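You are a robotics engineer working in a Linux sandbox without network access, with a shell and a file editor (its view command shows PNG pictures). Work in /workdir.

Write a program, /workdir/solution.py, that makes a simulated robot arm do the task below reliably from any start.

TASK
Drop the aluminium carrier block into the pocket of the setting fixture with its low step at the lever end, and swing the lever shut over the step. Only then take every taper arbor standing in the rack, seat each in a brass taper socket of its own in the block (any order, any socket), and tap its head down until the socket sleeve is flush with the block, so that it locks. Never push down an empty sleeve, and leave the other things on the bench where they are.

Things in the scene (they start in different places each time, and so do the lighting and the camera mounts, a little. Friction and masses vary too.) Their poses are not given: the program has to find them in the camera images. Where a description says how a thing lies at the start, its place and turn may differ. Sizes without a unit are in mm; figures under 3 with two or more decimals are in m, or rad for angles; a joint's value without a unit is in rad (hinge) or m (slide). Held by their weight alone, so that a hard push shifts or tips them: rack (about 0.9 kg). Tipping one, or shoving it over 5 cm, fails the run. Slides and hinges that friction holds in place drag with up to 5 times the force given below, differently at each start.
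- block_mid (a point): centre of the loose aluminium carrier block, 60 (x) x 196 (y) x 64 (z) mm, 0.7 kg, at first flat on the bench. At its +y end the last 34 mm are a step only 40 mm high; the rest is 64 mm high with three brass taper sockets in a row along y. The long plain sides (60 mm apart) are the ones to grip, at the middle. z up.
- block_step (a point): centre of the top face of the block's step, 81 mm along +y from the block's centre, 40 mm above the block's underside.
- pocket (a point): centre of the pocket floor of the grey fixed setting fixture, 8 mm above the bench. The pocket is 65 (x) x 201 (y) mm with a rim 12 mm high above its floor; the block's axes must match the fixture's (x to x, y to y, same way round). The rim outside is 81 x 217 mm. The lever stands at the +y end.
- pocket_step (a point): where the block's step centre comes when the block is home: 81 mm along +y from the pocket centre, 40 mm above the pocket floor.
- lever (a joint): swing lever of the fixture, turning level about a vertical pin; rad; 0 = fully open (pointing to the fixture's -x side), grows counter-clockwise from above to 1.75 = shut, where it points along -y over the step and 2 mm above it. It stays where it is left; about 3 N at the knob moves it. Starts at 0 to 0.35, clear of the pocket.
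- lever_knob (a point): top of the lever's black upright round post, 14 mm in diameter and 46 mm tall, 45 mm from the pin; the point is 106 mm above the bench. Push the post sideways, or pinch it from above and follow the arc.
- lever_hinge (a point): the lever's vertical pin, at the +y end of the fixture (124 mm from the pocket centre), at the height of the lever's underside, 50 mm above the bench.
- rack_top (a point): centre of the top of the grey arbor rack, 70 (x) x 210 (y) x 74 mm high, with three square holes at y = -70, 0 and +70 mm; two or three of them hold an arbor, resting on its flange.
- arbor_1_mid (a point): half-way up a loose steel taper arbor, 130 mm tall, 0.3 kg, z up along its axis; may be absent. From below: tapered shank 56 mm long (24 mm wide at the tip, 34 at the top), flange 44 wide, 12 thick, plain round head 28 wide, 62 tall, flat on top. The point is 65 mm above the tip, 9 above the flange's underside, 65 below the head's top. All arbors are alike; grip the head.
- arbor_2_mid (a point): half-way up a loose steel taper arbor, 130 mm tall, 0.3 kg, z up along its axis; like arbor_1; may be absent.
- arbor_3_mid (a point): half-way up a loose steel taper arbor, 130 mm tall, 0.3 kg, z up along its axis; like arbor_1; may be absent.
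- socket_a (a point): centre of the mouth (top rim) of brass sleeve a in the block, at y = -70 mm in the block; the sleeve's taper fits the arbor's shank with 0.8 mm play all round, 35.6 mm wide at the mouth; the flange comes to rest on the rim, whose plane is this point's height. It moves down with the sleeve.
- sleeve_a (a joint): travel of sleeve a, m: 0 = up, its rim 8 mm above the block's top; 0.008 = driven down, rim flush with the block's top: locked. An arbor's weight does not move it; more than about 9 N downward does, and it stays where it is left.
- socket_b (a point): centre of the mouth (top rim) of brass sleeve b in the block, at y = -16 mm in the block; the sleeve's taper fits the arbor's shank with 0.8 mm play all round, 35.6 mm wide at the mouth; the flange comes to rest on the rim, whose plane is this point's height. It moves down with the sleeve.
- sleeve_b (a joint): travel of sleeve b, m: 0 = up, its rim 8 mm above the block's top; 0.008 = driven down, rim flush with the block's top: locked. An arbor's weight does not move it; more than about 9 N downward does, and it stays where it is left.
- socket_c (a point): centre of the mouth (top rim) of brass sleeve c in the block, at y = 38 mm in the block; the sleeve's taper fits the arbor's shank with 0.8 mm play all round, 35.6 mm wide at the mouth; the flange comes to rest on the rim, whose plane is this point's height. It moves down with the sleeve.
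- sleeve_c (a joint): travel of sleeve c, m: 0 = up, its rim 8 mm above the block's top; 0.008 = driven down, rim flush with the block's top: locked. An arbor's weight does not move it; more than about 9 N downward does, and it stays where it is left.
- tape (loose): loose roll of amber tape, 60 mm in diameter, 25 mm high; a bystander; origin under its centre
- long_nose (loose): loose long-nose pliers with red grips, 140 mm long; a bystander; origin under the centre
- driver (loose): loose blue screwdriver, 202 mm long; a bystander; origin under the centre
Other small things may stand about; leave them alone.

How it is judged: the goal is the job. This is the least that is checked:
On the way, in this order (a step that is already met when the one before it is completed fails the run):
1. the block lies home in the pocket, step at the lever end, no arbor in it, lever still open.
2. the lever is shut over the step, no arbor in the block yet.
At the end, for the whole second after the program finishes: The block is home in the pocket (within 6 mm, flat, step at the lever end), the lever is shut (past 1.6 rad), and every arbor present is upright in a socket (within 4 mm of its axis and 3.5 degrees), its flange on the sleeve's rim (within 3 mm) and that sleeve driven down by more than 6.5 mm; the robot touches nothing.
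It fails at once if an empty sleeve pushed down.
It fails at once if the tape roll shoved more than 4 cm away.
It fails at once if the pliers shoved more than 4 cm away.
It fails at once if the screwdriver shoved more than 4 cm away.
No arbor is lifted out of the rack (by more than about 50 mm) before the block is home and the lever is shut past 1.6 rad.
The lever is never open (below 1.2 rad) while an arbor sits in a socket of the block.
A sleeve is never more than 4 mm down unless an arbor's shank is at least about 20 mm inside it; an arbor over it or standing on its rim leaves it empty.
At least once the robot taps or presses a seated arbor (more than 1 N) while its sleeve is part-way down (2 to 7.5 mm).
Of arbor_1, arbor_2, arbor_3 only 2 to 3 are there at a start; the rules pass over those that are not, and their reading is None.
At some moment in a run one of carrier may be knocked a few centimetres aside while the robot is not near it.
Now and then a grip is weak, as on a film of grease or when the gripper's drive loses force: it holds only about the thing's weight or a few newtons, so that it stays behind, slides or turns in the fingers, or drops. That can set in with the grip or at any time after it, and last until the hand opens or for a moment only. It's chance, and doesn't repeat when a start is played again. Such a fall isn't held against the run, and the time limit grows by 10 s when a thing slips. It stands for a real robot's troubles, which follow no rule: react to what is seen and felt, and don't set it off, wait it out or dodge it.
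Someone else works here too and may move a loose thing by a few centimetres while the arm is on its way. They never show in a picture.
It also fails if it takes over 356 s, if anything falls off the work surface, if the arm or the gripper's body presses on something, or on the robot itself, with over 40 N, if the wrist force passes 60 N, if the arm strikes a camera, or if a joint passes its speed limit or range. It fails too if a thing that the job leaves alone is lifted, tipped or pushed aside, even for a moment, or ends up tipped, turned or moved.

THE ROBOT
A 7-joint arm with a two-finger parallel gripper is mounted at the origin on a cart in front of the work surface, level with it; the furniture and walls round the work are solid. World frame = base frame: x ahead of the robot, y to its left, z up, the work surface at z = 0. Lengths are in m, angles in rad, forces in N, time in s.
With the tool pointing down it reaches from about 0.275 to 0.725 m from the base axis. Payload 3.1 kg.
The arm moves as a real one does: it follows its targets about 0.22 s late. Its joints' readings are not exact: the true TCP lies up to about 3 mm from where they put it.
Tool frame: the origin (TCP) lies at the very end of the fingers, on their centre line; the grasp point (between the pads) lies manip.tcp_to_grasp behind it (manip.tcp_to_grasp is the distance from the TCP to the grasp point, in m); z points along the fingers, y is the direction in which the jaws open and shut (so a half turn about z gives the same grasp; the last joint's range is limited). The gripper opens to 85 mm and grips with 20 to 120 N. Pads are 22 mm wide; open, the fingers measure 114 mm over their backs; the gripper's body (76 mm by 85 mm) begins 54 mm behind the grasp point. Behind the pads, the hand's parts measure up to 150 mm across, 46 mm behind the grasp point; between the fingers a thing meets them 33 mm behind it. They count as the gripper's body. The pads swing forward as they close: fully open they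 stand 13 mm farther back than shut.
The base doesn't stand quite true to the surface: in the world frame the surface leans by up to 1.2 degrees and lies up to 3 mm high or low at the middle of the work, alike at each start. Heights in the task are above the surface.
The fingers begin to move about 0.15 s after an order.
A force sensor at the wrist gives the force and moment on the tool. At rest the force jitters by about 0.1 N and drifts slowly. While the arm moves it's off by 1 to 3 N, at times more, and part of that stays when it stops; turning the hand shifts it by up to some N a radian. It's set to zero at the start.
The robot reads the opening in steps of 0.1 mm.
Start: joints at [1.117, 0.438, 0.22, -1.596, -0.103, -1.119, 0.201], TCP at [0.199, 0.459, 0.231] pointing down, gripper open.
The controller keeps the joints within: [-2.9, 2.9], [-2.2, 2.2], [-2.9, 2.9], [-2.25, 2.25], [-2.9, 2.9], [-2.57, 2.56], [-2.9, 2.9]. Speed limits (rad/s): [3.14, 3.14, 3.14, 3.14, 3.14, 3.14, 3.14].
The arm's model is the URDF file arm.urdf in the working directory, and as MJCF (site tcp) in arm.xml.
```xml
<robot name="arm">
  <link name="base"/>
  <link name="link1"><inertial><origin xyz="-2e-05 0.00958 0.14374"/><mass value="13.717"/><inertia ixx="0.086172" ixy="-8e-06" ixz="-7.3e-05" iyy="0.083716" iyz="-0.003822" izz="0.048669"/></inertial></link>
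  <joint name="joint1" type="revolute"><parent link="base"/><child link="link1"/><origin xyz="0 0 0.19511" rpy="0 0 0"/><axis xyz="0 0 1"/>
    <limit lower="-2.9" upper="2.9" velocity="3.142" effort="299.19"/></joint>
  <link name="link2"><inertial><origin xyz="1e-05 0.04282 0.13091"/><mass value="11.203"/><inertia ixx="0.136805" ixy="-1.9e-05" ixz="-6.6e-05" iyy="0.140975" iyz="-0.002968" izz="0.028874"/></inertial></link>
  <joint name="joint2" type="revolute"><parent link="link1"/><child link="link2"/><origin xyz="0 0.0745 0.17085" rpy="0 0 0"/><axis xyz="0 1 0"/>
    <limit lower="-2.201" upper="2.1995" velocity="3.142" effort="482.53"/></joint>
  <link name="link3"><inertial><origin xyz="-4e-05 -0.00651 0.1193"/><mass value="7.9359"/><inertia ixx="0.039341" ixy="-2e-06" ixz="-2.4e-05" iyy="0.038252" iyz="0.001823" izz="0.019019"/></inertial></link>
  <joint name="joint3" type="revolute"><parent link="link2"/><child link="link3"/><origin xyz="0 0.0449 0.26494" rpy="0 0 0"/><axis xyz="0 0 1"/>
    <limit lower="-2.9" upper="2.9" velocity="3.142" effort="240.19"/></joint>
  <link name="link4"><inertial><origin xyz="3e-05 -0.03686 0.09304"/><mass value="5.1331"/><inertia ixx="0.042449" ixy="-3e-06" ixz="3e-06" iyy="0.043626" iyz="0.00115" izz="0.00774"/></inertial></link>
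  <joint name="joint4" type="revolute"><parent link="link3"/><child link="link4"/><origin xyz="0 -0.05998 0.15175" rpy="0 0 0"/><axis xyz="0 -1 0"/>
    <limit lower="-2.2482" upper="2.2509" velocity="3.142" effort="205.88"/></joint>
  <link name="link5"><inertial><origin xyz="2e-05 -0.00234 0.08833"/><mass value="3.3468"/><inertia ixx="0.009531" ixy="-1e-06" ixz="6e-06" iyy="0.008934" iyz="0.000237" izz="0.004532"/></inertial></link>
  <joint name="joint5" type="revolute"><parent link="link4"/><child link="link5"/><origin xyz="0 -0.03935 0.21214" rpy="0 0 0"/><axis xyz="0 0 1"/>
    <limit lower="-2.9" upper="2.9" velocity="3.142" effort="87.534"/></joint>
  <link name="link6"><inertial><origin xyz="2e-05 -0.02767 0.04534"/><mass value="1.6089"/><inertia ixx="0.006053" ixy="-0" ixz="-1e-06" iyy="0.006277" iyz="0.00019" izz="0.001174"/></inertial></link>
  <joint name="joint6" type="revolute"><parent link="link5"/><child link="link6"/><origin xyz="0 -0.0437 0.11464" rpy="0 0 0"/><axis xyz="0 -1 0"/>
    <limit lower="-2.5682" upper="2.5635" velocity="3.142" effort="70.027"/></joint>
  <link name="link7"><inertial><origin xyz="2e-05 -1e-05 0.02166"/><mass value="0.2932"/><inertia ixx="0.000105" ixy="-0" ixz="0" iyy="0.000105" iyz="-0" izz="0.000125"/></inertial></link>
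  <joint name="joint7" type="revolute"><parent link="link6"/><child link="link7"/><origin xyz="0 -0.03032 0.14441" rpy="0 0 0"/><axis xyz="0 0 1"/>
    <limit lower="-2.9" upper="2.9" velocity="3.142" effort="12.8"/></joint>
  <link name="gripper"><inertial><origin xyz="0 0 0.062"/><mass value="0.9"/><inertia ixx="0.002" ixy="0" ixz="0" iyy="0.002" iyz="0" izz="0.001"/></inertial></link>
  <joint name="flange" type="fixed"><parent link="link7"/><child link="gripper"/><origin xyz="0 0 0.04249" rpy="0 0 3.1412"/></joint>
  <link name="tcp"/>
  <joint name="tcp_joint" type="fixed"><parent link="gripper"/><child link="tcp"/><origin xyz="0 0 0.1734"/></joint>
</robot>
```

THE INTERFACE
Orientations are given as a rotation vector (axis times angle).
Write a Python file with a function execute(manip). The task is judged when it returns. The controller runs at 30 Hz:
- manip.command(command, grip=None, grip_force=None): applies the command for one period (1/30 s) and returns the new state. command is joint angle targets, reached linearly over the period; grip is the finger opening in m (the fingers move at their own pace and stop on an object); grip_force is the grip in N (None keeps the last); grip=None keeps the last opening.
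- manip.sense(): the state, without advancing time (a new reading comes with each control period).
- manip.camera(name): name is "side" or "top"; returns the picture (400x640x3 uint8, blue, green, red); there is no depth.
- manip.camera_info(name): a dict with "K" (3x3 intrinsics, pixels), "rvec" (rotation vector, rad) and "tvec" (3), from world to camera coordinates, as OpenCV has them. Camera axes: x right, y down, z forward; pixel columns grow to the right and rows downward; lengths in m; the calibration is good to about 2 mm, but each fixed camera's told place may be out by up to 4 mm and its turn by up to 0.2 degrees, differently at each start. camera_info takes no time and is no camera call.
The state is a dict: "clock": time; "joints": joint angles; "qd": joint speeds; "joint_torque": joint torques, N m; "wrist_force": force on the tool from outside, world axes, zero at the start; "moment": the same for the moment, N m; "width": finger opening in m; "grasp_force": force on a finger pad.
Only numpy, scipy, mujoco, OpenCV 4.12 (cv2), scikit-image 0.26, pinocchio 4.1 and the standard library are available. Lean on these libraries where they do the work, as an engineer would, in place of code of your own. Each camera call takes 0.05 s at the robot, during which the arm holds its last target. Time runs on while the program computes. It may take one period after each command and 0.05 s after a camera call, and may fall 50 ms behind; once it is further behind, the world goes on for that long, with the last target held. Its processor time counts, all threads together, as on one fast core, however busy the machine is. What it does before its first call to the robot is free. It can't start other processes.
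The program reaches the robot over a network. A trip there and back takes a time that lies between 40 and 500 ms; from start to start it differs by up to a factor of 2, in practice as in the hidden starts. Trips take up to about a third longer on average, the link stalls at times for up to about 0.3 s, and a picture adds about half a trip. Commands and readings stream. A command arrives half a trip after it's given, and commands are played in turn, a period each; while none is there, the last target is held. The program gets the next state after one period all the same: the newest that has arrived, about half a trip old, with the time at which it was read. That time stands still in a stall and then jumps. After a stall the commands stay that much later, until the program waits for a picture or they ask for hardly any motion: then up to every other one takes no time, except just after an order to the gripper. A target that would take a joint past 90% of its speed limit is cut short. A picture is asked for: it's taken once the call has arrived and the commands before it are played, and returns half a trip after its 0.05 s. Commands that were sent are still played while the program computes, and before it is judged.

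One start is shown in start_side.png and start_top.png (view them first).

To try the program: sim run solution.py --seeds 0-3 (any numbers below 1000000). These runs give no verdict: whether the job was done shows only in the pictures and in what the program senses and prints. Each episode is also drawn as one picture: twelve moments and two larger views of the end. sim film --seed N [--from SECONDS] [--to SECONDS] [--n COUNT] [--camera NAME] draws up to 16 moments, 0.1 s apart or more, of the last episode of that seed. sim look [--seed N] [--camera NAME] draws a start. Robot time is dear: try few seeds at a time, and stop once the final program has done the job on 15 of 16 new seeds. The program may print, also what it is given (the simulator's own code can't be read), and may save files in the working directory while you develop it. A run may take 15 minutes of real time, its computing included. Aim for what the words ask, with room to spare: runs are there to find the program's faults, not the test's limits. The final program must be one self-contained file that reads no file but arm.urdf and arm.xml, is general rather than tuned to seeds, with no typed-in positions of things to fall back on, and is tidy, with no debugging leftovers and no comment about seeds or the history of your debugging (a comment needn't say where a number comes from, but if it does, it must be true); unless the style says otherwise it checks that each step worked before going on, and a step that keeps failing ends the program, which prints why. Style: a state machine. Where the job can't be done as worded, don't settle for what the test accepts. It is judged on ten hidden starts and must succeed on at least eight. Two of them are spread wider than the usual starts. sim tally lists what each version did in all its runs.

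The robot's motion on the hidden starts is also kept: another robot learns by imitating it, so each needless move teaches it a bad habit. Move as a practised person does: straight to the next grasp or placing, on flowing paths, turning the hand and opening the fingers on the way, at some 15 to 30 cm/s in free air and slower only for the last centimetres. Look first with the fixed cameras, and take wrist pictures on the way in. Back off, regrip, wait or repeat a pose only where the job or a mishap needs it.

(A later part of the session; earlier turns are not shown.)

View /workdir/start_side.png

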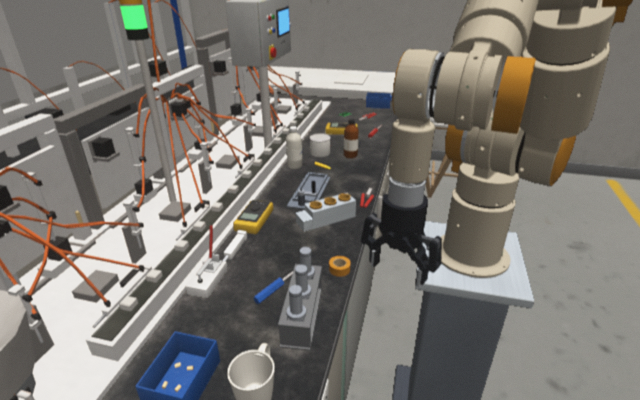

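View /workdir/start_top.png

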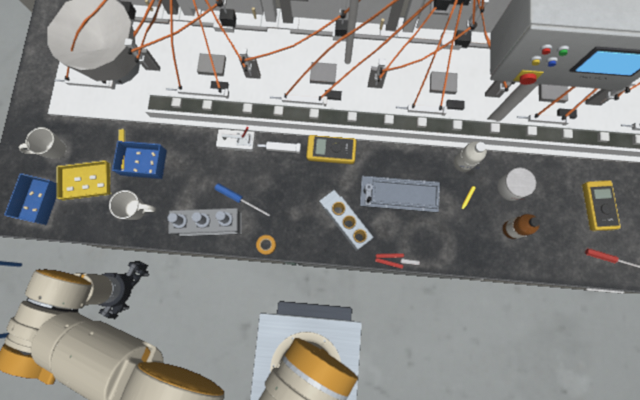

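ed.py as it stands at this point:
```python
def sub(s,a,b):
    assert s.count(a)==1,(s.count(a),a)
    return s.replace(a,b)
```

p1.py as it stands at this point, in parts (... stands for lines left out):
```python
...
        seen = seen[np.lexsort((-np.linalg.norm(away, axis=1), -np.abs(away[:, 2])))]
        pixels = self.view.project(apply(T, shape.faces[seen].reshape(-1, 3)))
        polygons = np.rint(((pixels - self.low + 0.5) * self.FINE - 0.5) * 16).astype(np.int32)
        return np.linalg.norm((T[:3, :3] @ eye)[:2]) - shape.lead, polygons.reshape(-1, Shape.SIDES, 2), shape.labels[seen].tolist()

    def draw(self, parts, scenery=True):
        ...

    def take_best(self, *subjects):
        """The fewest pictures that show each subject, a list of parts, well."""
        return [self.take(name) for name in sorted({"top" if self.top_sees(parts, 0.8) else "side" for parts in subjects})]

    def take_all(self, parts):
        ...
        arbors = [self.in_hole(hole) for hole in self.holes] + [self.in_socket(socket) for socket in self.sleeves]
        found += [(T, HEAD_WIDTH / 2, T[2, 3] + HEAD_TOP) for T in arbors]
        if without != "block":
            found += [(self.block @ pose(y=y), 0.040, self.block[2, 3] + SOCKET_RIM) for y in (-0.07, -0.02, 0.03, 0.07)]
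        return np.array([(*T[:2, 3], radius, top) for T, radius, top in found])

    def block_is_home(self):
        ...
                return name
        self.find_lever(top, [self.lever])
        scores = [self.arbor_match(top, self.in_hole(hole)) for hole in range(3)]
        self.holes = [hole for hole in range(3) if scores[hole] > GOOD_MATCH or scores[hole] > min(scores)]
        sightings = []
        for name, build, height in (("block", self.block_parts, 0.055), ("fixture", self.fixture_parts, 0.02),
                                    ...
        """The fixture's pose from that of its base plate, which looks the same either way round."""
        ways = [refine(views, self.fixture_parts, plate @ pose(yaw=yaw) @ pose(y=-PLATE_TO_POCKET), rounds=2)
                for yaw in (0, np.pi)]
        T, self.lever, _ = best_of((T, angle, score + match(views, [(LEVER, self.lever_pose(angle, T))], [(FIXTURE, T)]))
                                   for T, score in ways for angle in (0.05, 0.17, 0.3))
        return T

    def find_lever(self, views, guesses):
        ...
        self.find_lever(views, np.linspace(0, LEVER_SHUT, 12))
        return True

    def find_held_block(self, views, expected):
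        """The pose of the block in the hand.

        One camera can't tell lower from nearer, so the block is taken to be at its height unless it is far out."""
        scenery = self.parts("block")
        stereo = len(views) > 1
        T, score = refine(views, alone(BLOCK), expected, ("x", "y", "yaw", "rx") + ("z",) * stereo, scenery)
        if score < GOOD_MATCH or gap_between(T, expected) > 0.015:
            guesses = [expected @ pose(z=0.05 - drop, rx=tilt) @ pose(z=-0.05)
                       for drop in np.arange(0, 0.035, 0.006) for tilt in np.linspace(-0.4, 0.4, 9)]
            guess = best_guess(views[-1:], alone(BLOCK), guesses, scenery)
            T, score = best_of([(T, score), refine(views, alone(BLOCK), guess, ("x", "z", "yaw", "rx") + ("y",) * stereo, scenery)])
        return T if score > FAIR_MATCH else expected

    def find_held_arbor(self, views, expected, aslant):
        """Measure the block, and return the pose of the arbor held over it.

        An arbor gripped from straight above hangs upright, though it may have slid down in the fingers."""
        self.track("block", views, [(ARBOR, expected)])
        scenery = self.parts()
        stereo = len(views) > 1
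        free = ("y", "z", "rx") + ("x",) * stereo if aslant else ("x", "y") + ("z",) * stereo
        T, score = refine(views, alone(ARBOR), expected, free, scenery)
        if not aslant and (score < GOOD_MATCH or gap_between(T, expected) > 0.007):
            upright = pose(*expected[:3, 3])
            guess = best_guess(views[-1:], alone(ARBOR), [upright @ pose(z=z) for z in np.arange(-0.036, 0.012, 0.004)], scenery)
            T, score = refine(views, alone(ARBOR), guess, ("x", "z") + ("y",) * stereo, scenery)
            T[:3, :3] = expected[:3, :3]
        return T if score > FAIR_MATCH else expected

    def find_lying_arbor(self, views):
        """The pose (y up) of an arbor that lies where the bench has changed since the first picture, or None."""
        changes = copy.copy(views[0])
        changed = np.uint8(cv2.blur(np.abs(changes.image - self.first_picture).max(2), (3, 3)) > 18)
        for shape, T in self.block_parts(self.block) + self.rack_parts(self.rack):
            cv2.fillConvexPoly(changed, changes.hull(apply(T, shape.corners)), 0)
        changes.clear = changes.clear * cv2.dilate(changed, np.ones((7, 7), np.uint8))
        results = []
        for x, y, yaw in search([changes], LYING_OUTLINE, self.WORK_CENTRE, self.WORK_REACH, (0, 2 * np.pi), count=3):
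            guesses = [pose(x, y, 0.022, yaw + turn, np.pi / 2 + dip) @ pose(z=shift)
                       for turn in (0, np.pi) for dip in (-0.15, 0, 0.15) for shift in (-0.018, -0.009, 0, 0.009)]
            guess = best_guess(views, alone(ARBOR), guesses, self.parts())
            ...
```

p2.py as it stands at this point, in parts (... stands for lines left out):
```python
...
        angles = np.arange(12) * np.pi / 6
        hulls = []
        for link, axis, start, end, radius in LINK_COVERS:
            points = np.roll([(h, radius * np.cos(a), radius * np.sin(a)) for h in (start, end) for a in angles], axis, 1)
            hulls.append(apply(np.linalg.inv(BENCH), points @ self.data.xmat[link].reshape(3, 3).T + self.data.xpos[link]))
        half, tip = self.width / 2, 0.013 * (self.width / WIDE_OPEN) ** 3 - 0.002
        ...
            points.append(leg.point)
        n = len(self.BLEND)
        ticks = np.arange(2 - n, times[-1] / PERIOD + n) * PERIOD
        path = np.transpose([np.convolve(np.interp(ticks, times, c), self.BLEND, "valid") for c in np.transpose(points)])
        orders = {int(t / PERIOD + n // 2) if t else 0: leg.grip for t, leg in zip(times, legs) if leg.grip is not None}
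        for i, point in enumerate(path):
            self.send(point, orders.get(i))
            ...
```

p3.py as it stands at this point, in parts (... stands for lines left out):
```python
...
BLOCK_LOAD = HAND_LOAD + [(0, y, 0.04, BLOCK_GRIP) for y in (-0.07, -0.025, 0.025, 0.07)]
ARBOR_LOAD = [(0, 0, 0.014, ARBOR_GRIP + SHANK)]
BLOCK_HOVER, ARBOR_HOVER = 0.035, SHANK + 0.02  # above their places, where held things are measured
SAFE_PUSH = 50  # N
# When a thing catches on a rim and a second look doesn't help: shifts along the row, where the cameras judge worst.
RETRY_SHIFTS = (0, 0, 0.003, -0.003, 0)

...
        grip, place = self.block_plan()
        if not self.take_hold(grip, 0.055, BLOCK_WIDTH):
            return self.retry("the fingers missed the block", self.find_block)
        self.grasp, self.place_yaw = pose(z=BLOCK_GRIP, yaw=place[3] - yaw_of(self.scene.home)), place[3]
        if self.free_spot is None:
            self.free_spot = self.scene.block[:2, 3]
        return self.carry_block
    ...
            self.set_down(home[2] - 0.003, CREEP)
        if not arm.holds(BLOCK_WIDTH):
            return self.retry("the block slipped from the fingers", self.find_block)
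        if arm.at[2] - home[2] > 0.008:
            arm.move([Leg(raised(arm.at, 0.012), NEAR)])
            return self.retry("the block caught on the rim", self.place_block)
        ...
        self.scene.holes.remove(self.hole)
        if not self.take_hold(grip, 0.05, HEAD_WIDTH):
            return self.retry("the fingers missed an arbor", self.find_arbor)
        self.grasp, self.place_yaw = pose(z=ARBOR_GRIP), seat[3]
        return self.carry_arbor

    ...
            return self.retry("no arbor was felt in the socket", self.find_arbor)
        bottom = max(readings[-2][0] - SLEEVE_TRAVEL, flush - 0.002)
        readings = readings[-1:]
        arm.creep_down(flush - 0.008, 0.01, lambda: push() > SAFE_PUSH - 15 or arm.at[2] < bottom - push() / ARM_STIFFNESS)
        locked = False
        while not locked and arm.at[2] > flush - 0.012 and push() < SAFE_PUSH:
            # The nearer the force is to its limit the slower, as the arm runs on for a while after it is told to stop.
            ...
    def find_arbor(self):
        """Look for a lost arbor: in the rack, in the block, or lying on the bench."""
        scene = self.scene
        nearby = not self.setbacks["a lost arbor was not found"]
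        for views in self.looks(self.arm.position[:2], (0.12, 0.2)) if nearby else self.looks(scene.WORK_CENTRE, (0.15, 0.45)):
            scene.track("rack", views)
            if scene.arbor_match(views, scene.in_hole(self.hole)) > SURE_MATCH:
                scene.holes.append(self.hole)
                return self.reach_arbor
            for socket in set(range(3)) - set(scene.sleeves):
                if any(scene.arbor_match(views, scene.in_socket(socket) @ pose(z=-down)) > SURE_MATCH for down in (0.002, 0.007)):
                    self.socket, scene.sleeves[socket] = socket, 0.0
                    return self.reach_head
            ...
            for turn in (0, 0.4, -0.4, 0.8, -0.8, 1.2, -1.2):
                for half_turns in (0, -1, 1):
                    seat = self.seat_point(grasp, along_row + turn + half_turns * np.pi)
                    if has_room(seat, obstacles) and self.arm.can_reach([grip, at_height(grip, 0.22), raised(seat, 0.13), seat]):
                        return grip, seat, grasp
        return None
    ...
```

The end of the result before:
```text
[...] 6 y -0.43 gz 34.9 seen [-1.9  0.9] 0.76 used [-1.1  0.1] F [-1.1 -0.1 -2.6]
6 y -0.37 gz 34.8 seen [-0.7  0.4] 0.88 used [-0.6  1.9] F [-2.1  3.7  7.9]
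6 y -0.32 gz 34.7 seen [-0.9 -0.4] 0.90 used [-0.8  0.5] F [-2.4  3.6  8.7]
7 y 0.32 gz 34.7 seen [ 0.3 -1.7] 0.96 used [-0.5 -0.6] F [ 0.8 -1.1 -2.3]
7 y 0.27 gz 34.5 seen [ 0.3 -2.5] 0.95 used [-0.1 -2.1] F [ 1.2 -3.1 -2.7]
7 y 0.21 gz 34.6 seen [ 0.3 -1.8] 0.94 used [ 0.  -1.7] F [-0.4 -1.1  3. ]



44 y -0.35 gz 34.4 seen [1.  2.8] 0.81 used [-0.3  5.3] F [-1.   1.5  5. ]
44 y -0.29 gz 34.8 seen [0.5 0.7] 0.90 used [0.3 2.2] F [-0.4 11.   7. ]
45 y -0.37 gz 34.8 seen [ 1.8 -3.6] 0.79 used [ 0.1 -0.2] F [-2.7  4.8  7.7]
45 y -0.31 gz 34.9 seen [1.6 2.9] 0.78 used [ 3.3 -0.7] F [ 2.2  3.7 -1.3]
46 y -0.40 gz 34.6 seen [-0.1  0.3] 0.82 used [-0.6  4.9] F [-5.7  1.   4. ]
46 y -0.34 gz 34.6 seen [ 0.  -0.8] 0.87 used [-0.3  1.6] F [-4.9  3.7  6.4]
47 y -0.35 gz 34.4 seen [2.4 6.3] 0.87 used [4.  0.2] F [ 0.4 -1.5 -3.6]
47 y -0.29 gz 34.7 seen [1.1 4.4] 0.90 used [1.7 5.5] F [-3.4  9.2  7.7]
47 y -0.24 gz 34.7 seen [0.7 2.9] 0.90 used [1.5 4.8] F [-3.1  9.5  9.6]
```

```bash
cd /workdir; python - <<'E'
from ed import sub
s=open('p1.py').read()
a=s.index("    def find_held_block");b=s.index("    def find_lying_arbor")
s=s[:a]+'''    def find_held_block(self, views, expected):
        """The pose of the block in the hand.

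        One camera can't tell lower from nearer, so the block is taken to be level and at the expected height
        unless it looks clearly more as if it had slid or turned in the fingers."""
        scenery = self.parts("block")
        stereo = len(views) > 1
        T, score = refine(views, alone(BLOCK), expected, ("x", "y", "yaw") + ("z",) * stereo, scenery)
        if score > 0.945 and gap_between(T, expected) < 0.015:
            return T
        guesses = [expected @ pose(z=0.05 - drop, rx=tilt) @ pose(z=-0.05)
                   for drop in np.arange(0, 0.035, 0.008) for tilt in np.linspace(-0.3, 0.3, 7)]
        guess = best_guess(views[-1:], alone(BLOCK), guesses, scenery)
        slid, slid_score = refine(views, alone(BLOCK), guess, ("x", "z", "yaw", "rx") + ("y",) * stereo, scenery)
        if slid_score > score + 0.02 or gap_between(T, expected) > 0.015 and not stereo:
            T, score = slid, slid_score
        return T if score > FAIR_MATCH else expected

    def find_held_arbor(self, views, expected, aslant):
        """Measure the block, and return the pose of the arbor held over it.

        An arbor gripped from straight above hangs upright, though it may have slid down in the fingers."""
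        self.track("block", views, [(ARBOR, expected)])
        scenery = self.parts()
        stereo = len(views) > 1
        if aslant:
            T, score = refine(views, alone(ARBOR), expected, ("y", "z", "rx") + ("x",) * stereo, scenery)
            return T if score > FAIR_MATCH else expected
        ray = expected[:3, 3] - np.linalg.inv(views[-1].T)[:3, 3]
        facing = pose(*expected[:3, 3], np.arctan2(ray[1], ray[0]))
        drop = max(np.arange(0, 0.04, 0.005), key=lambda d: match(views, [(ARBOR, facing @ pose(z=-d))], scenery)
                   - 0.05 * (d > 0))
        T, score = refine(views, alone(ARBOR), facing @ pose(z=-drop), ("y", "z") + ("x",) * stereo, scenery)
        shift = (T - expected)[:3, 3]
        if not stereo and shift[2] > -0.004:
            # No slip: a slight difference in height is partly one in distance, and mostly noise.
            shift = (shift - 0.3 * ray * min(shift[2], 0.004) / ray[2]) * (1, 1, 0)
        return pose(*shift) @ expected if score > FAIR_MATCH else expected

'''+s[b:]
s=sub(s,"        return np.linalg.norm((T[:3, :3] @ eye)[:2]) - shape.lead, polygons","        distance = np.linalg.norm((T[:3, :3] @ eye)[:2]) - shape.lead\n        return distance, polygons")
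s=sub(s,'''        return [self.take(name) for name in sorted({"top" if self.top_sees(parts, 0.8) else "side" for parts in subjects})]''','''        names = {"top" if self.top_sees(parts, 0.8) else "side" for parts in subjects}
        return [self.take(name) for name in sorted(names)]''')
s=sub(s,"self.block[2, 3] + SOCKET_RIM) for y in","self.block[2, 3] + SOCKET_RIM)\n                      for y in")
s=sub(s,'''best_of((T, angle, score + match(views, [(LEVER, self.lever_pose(angle, T))], [(FIXTURE, T)]))
                                   for''','''best_of(
            (T, angle, score + match(views, [(LEVER, self.lever_pose(angle, T))], [(FIXTURE, T)]))
            for''')
s=sub(s,"        self.holes = [hole for hole in range(3) if scores","        # At most one hole is empty.\n        self.holes = [hole for hole in range(3) if scores")
open('p1.py','w').write(s)
s=open('p2.py').read()
a=s.index("            points = np.roll(");b=s.index("        half, tip")
s=s[:a]+'''            rings = [(h, radius * np.cos(a), radius * np.sin(a)) for h in (start, end) for a in angles]
            points = np.roll(rings, axis, 1) @ self.data.xmat[link].reshape(3, 3).T + self.data.xpos[link]
            hulls.append(apply(np.linalg.inv(BENCH), points))
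'''+s[b:]
s=sub(s,'''"valid") for c in np.transpose(points)])''','''"valid")
                             for c in np.transpose(points)])''')
open('p2.py','w').write(s)
s=open('p3.py').read()
s=sub(s,'''        self.grasp, self.place_yaw = pose(z=BLOCK_GRIP, yaw=place[3] - yaw_of(self.scene.home)), place[3]
''','''        height = BLOCK_GRIP + self.arm.position[2] - grip[2] + PAD_SAG
        self.grasp, self.place_yaw = pose(z=height, yaw=place[3] - yaw_of(self.scene.home)), place[3]
''')
s=sub(s,"pose(z=ARBOR_GRIP), seat[3]","pose(z=ARBOR_GRIP + self.arm.position[2] - grip[2]), seat[3]")
s=sub(s,"SAFE_PUSH = 50  # N\n","PAD_SAG = 0.0005  # the lifted block hangs this much lower than it was gripped\nSAFE_PUSH = 50  # N\n")
s=sub(s,"if arm.at[2] - home[2] > 0.008:","if arm.at[2] - home[2] > rim / 2:")
s=sub(s,"0.01, lambda: push() > SAFE_PUSH - 15","0.01,\n                       lambda: push() > SAFE_PUSH - 15")
s=sub(s,'''        nearby = not self.setbacks["a lost arbor was not found"]
        for views in self.looks(self.arm.position[:2], (0.12, 0.2)) if nearby else self.looks(scene.WORK_CENTRE, (0.15, 0.45)):
''','''        centre, reach = self.arm.position[:2], (0.12, 0.2)
        if self.setbacks["a lost arbor was not found"]:
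            centre, reach = scene.WORK_CENTRE, (0.15, 0.45)
        for views in self.looks(centre, reach):
''')
s=sub(s,"> SURE_MATCH for down in","> SURE_MATCH\n                       for down in")
s=sub(s,"                    if has_room(seat, obstacles) and self.arm.can_reach([grip, at_height(grip, 0.22), raised(seat, 0.13), seat]):","                    way = [grip, at_height(grip, 0.22), raised(seat, 0.13), seat]\n                    if has_room(seat, obstacles) and self.arm.can_reach(way):")
open('p3.py','w').write(s)
E
awk 'length>120{print FILENAME":"FNR}' p?.py; cat p3.py
```

```text
# ---------------------------------------------------------------- the job

HAND_LOAD = [(x, 0, 0.02, 0.0) for x in (-0.04, 0, 0.04)] + [(x, 0, 0.04, -0.06) for x in (-0.035, 0.035)]
BLOCK_LOAD = HAND_LOAD + [(0, y, 0.04, BLOCK_GRIP) for y in (-0.07, -0.025, 0.025, 0.07)]
ARBOR_LOAD = [(0, 0, 0.014, ARBOR_GRIP + SHANK)]
BLOCK_HOVER, ARBOR_HOVER = 0.035, SHANK + 0.02  # above their places, where held things are measured
PAD_SAG = 0.0005  # the lifted block hangs this much lower than it was gripped
SAFE_PUSH = 50  # N
# When a thing catches on a rim and a second look doesn't help: shifts along the row, where the cameras judge worst.
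RETRY_SHIFTS = (0, 0, 0.003, -0.003, 0)

# Grips on an arbor that lies with its y up: square to it, and aslant, so that the hand can stand it upright.
SQUARE_GRASP = pose(z=0.035, rx=-np.pi / 2) @ pose(z=-0.011)
SLANT_GRASP = pose(z=0.045, rx=-np.pi / 4) @ pose(z=-0.009)
SWUNG_LOAD = [(0, 0, 0.08, 0.1)]


class GiveUp(Exception):
    pass


class Job:
    """The state machine: each state is a method that does a step, checks it and returns the next state."""

    def __init__(self, manip):
        self.arm = Arm(manip)
        self.cameras = Cameras(manip, self.arm)
        self.scene = Scene()
        self.setbacks = Counter()
        self.offset = np.zeros(3)  # from where the cameras see a place to where the arm finds it
        self.grasp = None  # pose of the hand in the frame of the thing it holds
        self.place_yaw = None  # yaw of the hand, whole turns included, for putting that thing down
        self.free_force = None  # the wrist's reading before the thing was gripped
        self.hole = self.socket = None  # where the arbor in work comes from and goes to
        self.seat = None  # the path point that seats it
        self.fallen = None  # its pose, if it has fallen on the bench
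        self.free_spot = None  # where the block lay
        self.way_out = []  # legs that free the hand before it next travels
        self.lever_checked = False

    def run(self):
        state = self.survey
        try:
            while state:
                state = state()
        except GiveUp as reason:
            print(f"Stopped: {reason}.")

    # -- helpers

    def retry(self, trouble, state):
        self.setbacks[trouble] += 1
        if self.setbacks[trouble] >= TRIES:
            raise GiveUp(f"{trouble}, {TRIES} times")
        print(f"{self.arm.state['clock']:.1f} s: {trouble}.")
        return state

    def aim(self, T, yaw_near=None):
        """The path point that puts the hand at a pose seen by the cameras."""
        return self.arm.point(pose(*self.offset) @ T, yaw_near)

    def seen_hand(self):
        """Where the cameras should see the hand."""
        return pose(*-self.offset) @ self.arm.hand(self.arm.state["joints"])

    def grips(self, T):
        """The path points for the same grip at T, half turns apart, with the least turn of the hand first."""
        near = self.aim(T)[3]
        options = [self.aim(T @ pose(yaw=k * np.pi), near + k * np.pi) for k in range(-2, 3)]
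        return sorted(options, key=lambda option: abs(option[3] - self.arm.at[3]))

    def choose(self, plans, what):
        for plan in plans:
            if self.arm.can_reach(plan):
                return plan
        raise GiveUp(f"{what} is out of reach")

    def travel(self, goal, grip=None):
        """Take the empty hand out of where it is and on to goal, in one motion."""
        first, self.way_out = self.way_out, []
        start = first[-1].point if first else self.arm.at
        self.arm.move([*first, *route(start, goal, HAND_LOAD, self.scene.obstacles(), grip)])

    def take_hold(self, point, depth, width):
        """Go the last depth straight along the fingers to point, and grip; returns whether the thing is held."""
        arm = self.arm
        self.free_force = arm.force
        before = backed_off(point, depth)
        if not arm.move([Leg(before, NEAR), Leg(point, NEAR)], lambda: arm.force[2] - self.free_force[2] > 8):
            arm.move([Leg(before)])
            return False
        arm.settle(0.015)
        return arm.close_on(width)

    def carry(self, legs, width):
        """Move with a thing in the hand; returns False if it is lost or runs into something."""
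        arm = self.arm
        return arm.move(legs, lambda: not arm.holds(width) or np.linalg.norm(arm.force - self.free_force) > 28)

    def set_down(self, floor, speed):
        """Lower the held thing until it bears on something, or to floor; returns whether it bears."""
        arm = self.arm
        hanging = min(np.median(arm.lifts), self.free_force[2])
        bears = arm.creep_down(floor, speed, lambda: arm.force[2] - hanging > 3.5)
        if bears:
            arm.send(at_height(arm.at, arm.position[2]))
        return bears

    def looks(self, centre, reach):
        """Let go and yield both pictures: first from where the arm is, then with a piece of the bench uncovered."""
        arm = self.arm
        arm.let_go(WIDE_OPEN if arm.width > ARBOR_OPEN else ARBOR_OPEN)
        arm.move([Leg(at_height(arm.at, max(arm.at[2], 0.18)))])
        yield [self.cameras.take("top"), self.cameras.take("side")]
        region = [(centre[0] + x * reach[0], centre[1] + y * reach[1], 0.03)
                  for x in np.linspace(-1, 1, 7) for y in np.linspace(-1, 1, 11)]
        stands = []
        for bearing in np.arange(-1.0, 1.3, 0.2):
            stand = np.array([0.45 * np.cos(bearing), 0.45 * np.sin(bearing), 0.22, 0, 0, -0.3])
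            stand[3] = np.clip(arm.at[3], bearing - 3.5, bearing + 0.5)  # within the last joint's range
            hidden = 1 - self.cameras.preview("top", list(arm.rehearse([stand]))[-1][1]).share_seen(region)
            stands.append((stand, -np.linalg.norm(stand[:2] - arm.at[:2]) - 10 * hidden))
        self.travel(best_of(stands)[0])
        arm.settle(0.02)
        yield [self.cameras.take("top"), self.cameras.take("side")]

    # -- the block

    def survey(self):
        missing = self.scene.survey(self.cameras)
        if missing:
            return self.retry(f"the {missing} was not found", self.survey)
        return self.reach_block

    def block_plan(self):
        """Points for gripping the block and for placing it, with the least turning that the wrist allows."""
        scene, plans = self.scene, []
        turn = wrap(yaw_of(scene.home) - yaw_of(scene.block))
        for grip in self.grips(scene.block @ pose(z=BLOCK_GRIP)):
            for way in (turn, turn - np.copysign(2 * np.pi, turn)):
                place = self.aim(scene.home @ pose(z=BLOCK_GRIP))
                place[3] = grip[3] + way
                plans.append([grip, place])
        plans.sort(key=lambda plan: abs(plan[0][3] - self.arm.at[3]) + 2 * abs(plan[1][3] - plan[0][3]))
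        return self.choose(plans, "the block or the pocket")

    def reach_block(self):
        """Go over the block and look again, as it may have been moved meanwhile."""
        scene = self.scene
        self.travel(raised(self.block_plan()[0], 0.065), WIDE_OPEN)
        if not scene.track("block", self.cameras.take_best(scene.block_parts(scene.block))):
            return self.retry("the block is not where it was", self.find_block)
        return self.grip_block

    def grip_block(self):
        grip, place = self.block_plan()
        if not self.take_hold(grip, 0.055, BLOCK_WIDTH):
            return self.retry("the fingers missed the block", self.find_block)
        height = BLOCK_GRIP + self.arm.position[2] - grip[2] + PAD_SAG
        self.grasp, self.place_yaw = pose(z=height, yaw=place[3] - yaw_of(self.scene.home)), place[3]
        if self.free_spot is None:
            self.free_spot = self.scene.block[:2, 3]
        return self.carry_block

    def carry_block(self):
        """Bring the block over the pocket, a little back from the lever."""
        arm, scene = self.arm, self.scene
        hover = self.aim(scene.home @ pose(0, -0.010, BLOCK_HOVER) @ self.grasp, self.place_yaw)
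        legs = route(raised(arm.at, 0.05), raised(hover, 0.015), BLOCK_LOAD, scene.obstacles("block"))
        if self.carry([Leg(raised(arm.at, 0.01), NEAR), *legs, Leg(hover, NEAR)], BLOCK_WIDTH):
            return self.place_block
        if arm.holds(BLOCK_WIDTH):
            return self.retry("the block ran into something", self.carry_block)
        return self.retry("the block slipped from the fingers", self.find_block)

    def place_block(self):
        arm, scene = self.arm, self.scene
        arm.settle(0.003)
        views = self.cameras.take_all(scene.block_parts(scene.home))
        held = scene.find_held_block(views, self.seen_hand() @ np.linalg.inv(self.grasp))
        if not arm.holds(BLOCK_WIDTH):
            return self.retry("the block slipped from the fingers", self.find_block)
        self.grasp = relative(held, self.seen_hand())
        home = self.aim(scene.home @ pose(y=RETRY_SHIFTS[self.setbacks["the block caught on the rim"]]) @ self.grasp)
        rim = POCKET_RIM - POCKET_FLOOR
        if self.carry([Leg(raised(home, rim + 0.009), NEAR), Leg(raised(home, rim + 0.002), NEAR / 3)], BLOCK_WIDTH):
            self.set_down(home[2] - 0.003, CREEP)
        if not arm.holds(BLOCK_WIDTH):
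            return self.retry("the block slipped from the fingers", self.find_block)
        if arm.at[2] - home[2] > rim / 2:
            arm.move([Leg(raised(arm.at, 0.012), NEAR)])
            return self.retry("the block caught on the rim", self.place_block)
        arm.let_go(WIDE_OPEN)
        self.way_out = [Leg(raised(arm.at, 0.06))]
        self.learn_offset()
        scene.block = scene.home
        return self.reach_lever

    def learn_offset(self):
        """Infer the cameras' offset from where they saw the block in the hand.

        Across the block they saw the offset itself, as the jaws centre it; along it, less the part of the offset
        by which it was gripped off-centre. The last two rows keep the estimate small where that says little."""
        across, along = self.scene.home[:2, 0], self.scene.home[:2, 1]
        rows = np.array([across, along - self.scene.block[:2, 1], (1, 0), (0, 1)])
        weights = np.array([1.5, 0.4, 0.3, 0.3])
        seen = np.r_[self.grasp[:2, 3].clip(-0.012, 0.012), 0, 0]
        self.offset[:2] += np.linalg.lstsq(rows * weights[:, None], seen * weights, rcond=None)[0]

    def find_block(self):
        scene = self.scene
        centre = (self.arm.position[:2] + scene.block[:2, 3]) / 2
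        reach = np.abs(centre - scene.block[:2, 3]) + 0.12
        if not any(scene.find_block(views, centre, reach) for views in self.looks(centre, reach)):
            return self.retry("the block was not found upright", self.find_block)
        if scene.block_is_home():
            return self.reach_lever
        if scene.lever > 0.5:
            raise GiveUp("the lever has been knocked over the pocket")
        return self.reach_block

    # -- the lever

    def lever_sweep(self):
        """Points that straddle the knob and then push it round with one pad."""
        start, slack = self.scene.lever, KNOB_OPEN / 2 - KNOB_RADIUS
        stations = [(start, 0.0)] + [(angle, slack) for angle in np.linspace(start, LEVER_SHUT, 12)]
        poses = [self.scene.lever_pose(angle) @ pose(KNOB_ARM, lead, KNOB_GRIP, np.pi / 2) for angle, lead in stations]
        plans = ([np.r_[self.aim(T)[:3], first[3] + angle - start, first[4:]] for T, (angle, _) in zip(poses, stations)]
                 for first in self.grips(poses[0]))
        return self.choose(plans, "the lever")

    def reach_lever(self):
        """Go over the knob and check that the block lies home."""
        scene = self.scene
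        self.travel(at_height(self.lever_sweep()[0], KNOB_TOP + 0.02), KNOB_OPEN)
        if not (scene.track("block", self.cameras.take_best(scene.block_parts(scene.block))) and scene.block_is_home()):
            return self.retry("the block is not home", self.find_block)
        return self.shut_lever

    def shut_lever(self):
        """The arm gives way under the lever's drag, so the target runs on until the hand itself has arrived."""
        arm = self.arm
        *sweep, end = self.lever_sweep()
        along = np.r_[self.scene.fixture[:3, 0], 0, 0, 0]
        free = arm.force

        def arrived():
            return (end[:3] - arm.position) @ along[:3] < 0.0035 or np.linalg.norm(arm.force - free) > 42

        arm.move([Leg(sweep[0], NEAR), *(Leg(point, 0.07) for point in sweep[1:]), Leg(end, 0.03),
                  Leg(end + 0.02 * along, 0.01)], arrived)
        eased = end - 0.006 * along
        self.way_out = [Leg(raised(eased, 0.003), NEAR / 2), Leg(at_height(eased, KNOB_TOP + 0.03))]
        self.scene.lever, self.lever_checked = LEVER_SHUT, False
        return self.reach_arbor

    # -- the arbors

    def arbor_plan(self):
        """Points for gripping the arbor and for seating it, both with the jaws across the row."""
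        grips = self.grips(self.scene.in_hole(self.hole) @ pose(z=ARBOR_GRIP))
        seat = self.aim(self.scene.in_socket(self.socket) @ pose(z=ARBOR_GRIP))
        plans = ([grip, np.r_[seat[:3], grip[3] + wrap(seat[3] - grip[3], np.pi), seat[4:]]] for grip in grips)
        return self.choose(plans, "an arbor or its socket")

    def reach_arbor(self):
        """Go over the next arbor and look again. Near arbors go to far sockets, so that none passes over another."""
        scene = self.scene
        self.hole = min(scene.holes, key=lambda hole: gap_between(scene.in_hole(hole), scene.block))
        empty = sorted(set(range(3)) - set(scene.sleeves), key=lambda s: gap_between(scene.in_socket(s), scene.rack))
        self.socket = empty[len(scene.holes) - 1]
        self.travel(at_height(self.arbor_plan()[0], RACK_TOP + HEAD_TOP + 0.022), ARBOR_OPEN)
        rack, lever = scene.rack_parts(scene.rack), scene.fixture_parts(scene.fixture)[1:]
        views = self.cameras.take_best(rack) if self.lever_checked else self.cameras.take_best(rack, lever)
        if not self.lever_checked:
            scene.find_lever(views, np.linspace(0, LEVER_SHUT, 12))
            if not scene.lever_is_shut():
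                return self.retry("the lever is not shut", self.reach_lever)
            self.lever_checked = True
        if not scene.track("rack", views):
            return self.retry("the rack is not where it was", self.find_rack)
        return self.grip_arbor

    def find_rack(self):
        if not any(self.scene.track("rack", views) for views in self.looks(self.scene.rack[:2, 3], (0.12, 0.18))):
            return self.retry("the rack was not found", self.find_rack)
        return self.reach_arbor

    def grip_arbor(self):
        grip, seat = self.arbor_plan()
        self.scene.holes.remove(self.hole)
        if not self.take_hold(grip, 0.05, HEAD_WIDTH):
            return self.retry("the fingers missed an arbor", self.find_arbor)
        self.grasp, self.place_yaw = pose(z=ARBOR_GRIP + self.arm.position[2] - grip[2]), seat[3]
        return self.carry_arbor

    def seat_point(self, grasp, yaw):
        """The path point, with that yaw of the hand, that seats an arbor held in that grasp."""
        return self.aim(pose(*self.scene.in_socket(self.socket)[:3, 3], yaw - yaw_of(grasp)) @ grasp, yaw)

    @property
    def aslant(self):
        return bool(self.grasp[2, 2] < 0.9)

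    def carry_arbor(self):
        arm, scene = self.arm, self.scene
        hover = raised(self.seat_point(self.grasp, self.place_yaw), ARBOR_HOVER)
        clear = at_height(arm.at, max(arm.at[2] + 0.02, hover[2] + 0.01))
        legs = [Leg(raised(arm.at, 0.015), NEAR), Leg(clear, 0.2),
                *route(clear, hover, SWUNG_LOAD if self.aslant else ARBOR_LOAD, scene.obstacles())]
        if self.carry(legs, HEAD_WIDTH):
            return self.enter_socket
        if arm.holds(HEAD_WIDTH):
            return self.retry("an arbor ran into something", self.carry_arbor)
        return self.retry("an arbor slipped from the fingers", self.find_arbor)

    def enter_socket(self):
        """Line the arbor up and feel the way past the rim, which a tip that missed the mouth would push down."""
        arm, scene = self.arm, self.scene
        arm.settle(0.005)
        views = self.cameras.take_all([(ARBOR, self.seen_hand() @ np.linalg.inv(self.grasp))])
        held = scene.find_held_arbor(views, self.seen_hand() @ np.linalg.inv(self.grasp), self.aslant)
        if not arm.holds(HEAD_WIDTH):
            return self.retry("an arbor slipped from the fingers", self.find_arbor)
        if not scene.block_is_home():
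            return self.retry("the block has left the pocket", self.enter_socket)
        planned = self.seat_point(self.grasp, self.place_yaw)
        self.seat = self.seat_point(relative(held, self.seen_hand()), self.place_yaw)
        self.seat[:3] += scene.block[:3, 1] * RETRY_SHIFTS[self.setbacks["an arbor caught on the rim"]] * 1.5
        mouth = raised(self.seat, SHANK)
        doubt = 0.007 if self.aslant or abs(self.seat[2] - planned[2]) > 0.002 else 0.0025  # in the tip's height
        if self.carry([Leg(raised(mouth, doubt + 0.006), NEAR / 2), Leg(raised(mouth, doubt), NEAR / 4)], HEAD_WIDTH):
            if not self.set_down(mouth[2] - doubt - 0.0035, 1.5 * CREEP):
                return self.seat_arbor
        if not arm.holds(HEAD_WIDTH):
            return self.retry("an arbor slipped from the fingers", self.find_arbor)
        arm.move([Leg(raised(arm.at, 0.02), NEAR)])
        return self.retry("an arbor caught on the rim", self.enter_socket)

    def seat_arbor(self):
        arm, seat = self.arm, self.seat
        if self.carry([Leg(raised(seat, 0.012), NEAR), Leg(raised(seat, 0.003), NEAR / 3)], HEAD_WIDTH):
            self.set_down(seat[2] - 0.0005, 1.5 * CREEP)
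        if not arm.holds(HEAD_WIDTH):
            return self.retry("an arbor slipped from the fingers", self.find_arbor)
        if arm.at[2] - seat[2] > 0.025:
            return self.retry("an arbor jammed in its socket", self.carry_arbor)
        arm.let_go(HEAD_WIDTH + 0.016)
        self.scene.sleeves[self.socket] = 0.0
        if self.aslant:
            self.way_out = [Leg(backed_off(arm.at, 0.08), NEAR)]
            return self.reach_head
        return self.tap_arbor

    def reach_head(self):
        """Bring the hand upright over an arbor that it didn't seat from straight above."""
        above = self.grips(self.scene.in_socket(self.socket) @ pose(z=HEAD_TOP + 0.02))
        self.travel(self.choose(([point] for point in above), "a socket")[0])
        return self.tap_arbor

    def tap_arbor(self):
        """Press on the head with the shut fingertips until the force rises as the sleeve meets its stop."""
        arm, scene = self.arm, self.scene
        flush = POCKET_FLOOR + SOCKET_RIM - SLEEVE_TRAVEL + HEAD_TOP
        arm.move([Leg(at_height(arm.at, flush + SLEEVE_TRAVEL + 0.006), 0.2)])
        arm.wait(lambda: arm.width < HEAD_WIDTH + 0.012, 0.6, grip=0.0)
        free, readings = arm.force[2], []  # readings: (height, push)

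        def push():
            readings.append((arm.position[2], arm.force[2] - free))
            return readings[-1][1]

        push()
        if not arm.creep_down(flush - 0.008, 0.01, lambda: push() > 3):
            del scene.sleeves[self.socket]
            return self.retry("no arbor was felt in the socket", self.find_arbor)
        bottom = max(readings[-2][0] - SLEEVE_TRAVEL, flush - 0.002)
        readings = readings[-1:]
        arm.creep_down(flush - 0.008, 0.01,
                       lambda: push() > SAFE_PUSH - 15 or arm.at[2] < bottom - push() / ARM_STIFFNESS)
        locked = False
        while not locked and arm.at[2] > flush - 0.012 and push() < SAFE_PUSH:
            # The nearer the force is to its limit the slower, as the arm runs on for a while after it is told to stop.
            arm.send(raised(arm.at, -np.interp(push(), (15, 42), (0.003, 0.0007)) * PERIOD))
            drag = np.percentile([force for z, force in readings if z > bottom + 0.001] or [15], 80)
            locked = arm.position[2] < bottom + 0.002 and push() > min(drag + 6, SAFE_PUSH - 1)
        locked = locked and arm.position[2] < flush + 0.004
        arm.send(at_height(arm.at, arm.position[2] + 0.001))
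        if not locked:
            return self.retry("a sleeve did not go all the way down", self.tap_arbor)
        scene.sleeves[self.socket] = SLEEVE_TRAVEL
        self.way_out = [Leg(raised(arm.at, 0.005), NEAR / 2)]
        return self.reach_arbor if scene.holes else self.finish

    def find_arbor(self):
        """Look for a lost arbor: in the rack, in the block, or lying on the bench."""
        scene = self.scene
        centre, reach = self.arm.position[:2], (0.12, 0.2)
        if self.setbacks["a lost arbor was not found"]:
            centre, reach = scene.WORK_CENTRE, (0.15, 0.45)
        for views in self.looks(centre, reach):
            scene.track("rack", views)
            if scene.arbor_match(views, scene.in_hole(self.hole)) > SURE_MATCH:
                scene.holes.append(self.hole)
                return self.reach_arbor
            for socket in set(range(3)) - set(scene.sleeves):
                if any(scene.arbor_match(views, scene.in_socket(socket) @ pose(z=-down)) > SURE_MATCH
                       for down in (0.002, 0.007)):
                    self.socket, scene.sleeves[socket] = socket, 0.0
                    return self.reach_head
            self.fallen = scene.find_lying_arbor(views)
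            if self.fallen is not None:
                return self.grip_fallen_arbor
        return self.retry("a lost arbor was not found", self.find_arbor)

    def fallen_plan(self, arbor):
        """Points for gripping a lying arbor aslant and for seating it in that grip, or None."""
        scene = self.scene
        obstacles = scene.obstacles()
        for grip in self.grips(arbor @ SLANT_GRASP)[:3]:
            if not (has_room(grip, obstacles) and self.arm.can_reach([grip])):
                continue
            grasp = relative(arbor, pose(*-self.offset) @ pose(*grip[:5]))
            # The side camera sees the arbor's lean best with the jaws along the row.
            along_row = grip[3] + wrap(yaw_of(scene.block) + np.pi / 2 - grip[3], np.pi)
            for turn in (0, 0.4, -0.4, 0.8, -0.8, 1.2, -1.2):
                for half_turns in (0, -1, 1):
                    seat = self.seat_point(grasp, along_row + turn + half_turns * np.pi)
                    way = [grip, at_height(grip, 0.22), raised(seat, 0.13), seat]
                    if has_room(seat, obstacles) and self.arm.can_reach(way):
                        return grip, seat, grasp
        return None

    def reach_fallen_arbor(self, grip):
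        """Go near the grip and look again, as the arbor may have rolled; returns whether it lies as it did."""
        self.travel(backed_off(grip, 0.07), ARBOR_OPEN)
        views = self.cameras.take_all([(ARBOR, self.fallen)])
        T, score = refine(views, alone(ARBOR), self.fallen, ("x", "ry"), self.scene.parts(), rounds=4)
        return score > FAIR_MATCH and gap_between(T, self.fallen) < 0.006

    def grip_fallen_arbor(self):
        plan = self.fallen_plan(self.fallen)
        if plan is None:
            return self.retry("a fallen arbor lies awkwardly", self.turn_fallen_arbor)
        grip, seat, self.grasp = plan
        if not (self.reach_fallen_arbor(grip) and self.take_hold(grip, 0.05, HEAD_WIDTH)):
            return self.retry("the fingers missed a fallen arbor", self.find_arbor)
        self.place_yaw = seat[3]
        return self.carry_arbor

    def turn_fallen_arbor(self):
        """Lay the arbor where the block was, turned so that it can be gripped aslant."""
        arm = self.arm
        laid = (pose(*self.free_spot, 0.022, yaw_of(self.fallen) + turn, np.pi / 2)
                for turn in sorted(np.arange(-3, 3.1, 0.5), key=abs))
        goal = next((T for T in laid if all(self.fallen_plan(T @ pose(ry=roll)) for roll in (-0.3, 0.3))), None)
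        if goal is None:
            raise GiveUp("there is no room to stand a fallen arbor up")
        turn = wrap(yaw_of(goal) - yaw_of(self.fallen))
        place = self.aim(goal @ SQUARE_GRASP)
        grip, place = self.choose(([grip, np.r_[place[:3], grip[3] + turn, place[4:]]]
                                   for grip in self.grips(self.fallen @ SQUARE_GRASP)), "a fallen arbor")
        if self.reach_fallen_arbor(grip) and self.take_hold(grip, 0.05, HEAD_WIDTH):
            legs = route(raised(grip, 0.05), raised(place, 0.05), [(0, 0, 0.09, 0.015)], self.scene.obstacles())
            if self.carry([*legs, Leg(raised(place, 0.006), NEAR)], HEAD_WIDTH):
                self.set_down(place[2] - 0.006, CREEP)
        return self.find_arbor

    def finish(self):
        """Lift the hand clear and check the whole job in a last look."""
        arm, scene = self.arm, self.scene
        arm.move([Leg(raised(arm.at, 0.06))])
        views = self.cameras.take_best(scene.block_parts(scene.block))
        scene.find_lever(views, [scene.lever])
        if not (scene.track("block", views) and scene.block_is_home() and scene.lever_is_shut()):
            raise GiveUp("the block or the lever does not look right at the end")
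        if any(scene.arbor_match(views, scene.in_socket(socket)) < FAIR_MATCH for socket in scene.sleeves):
            raise GiveUp("an arbor does not look right at the end")
        print(f"Done: {len(scene.sleeves)} arbors locked, lever at {scene.lever:.2f} rad.")
        return None


def execute(manip):
    Job(manip).run()
```

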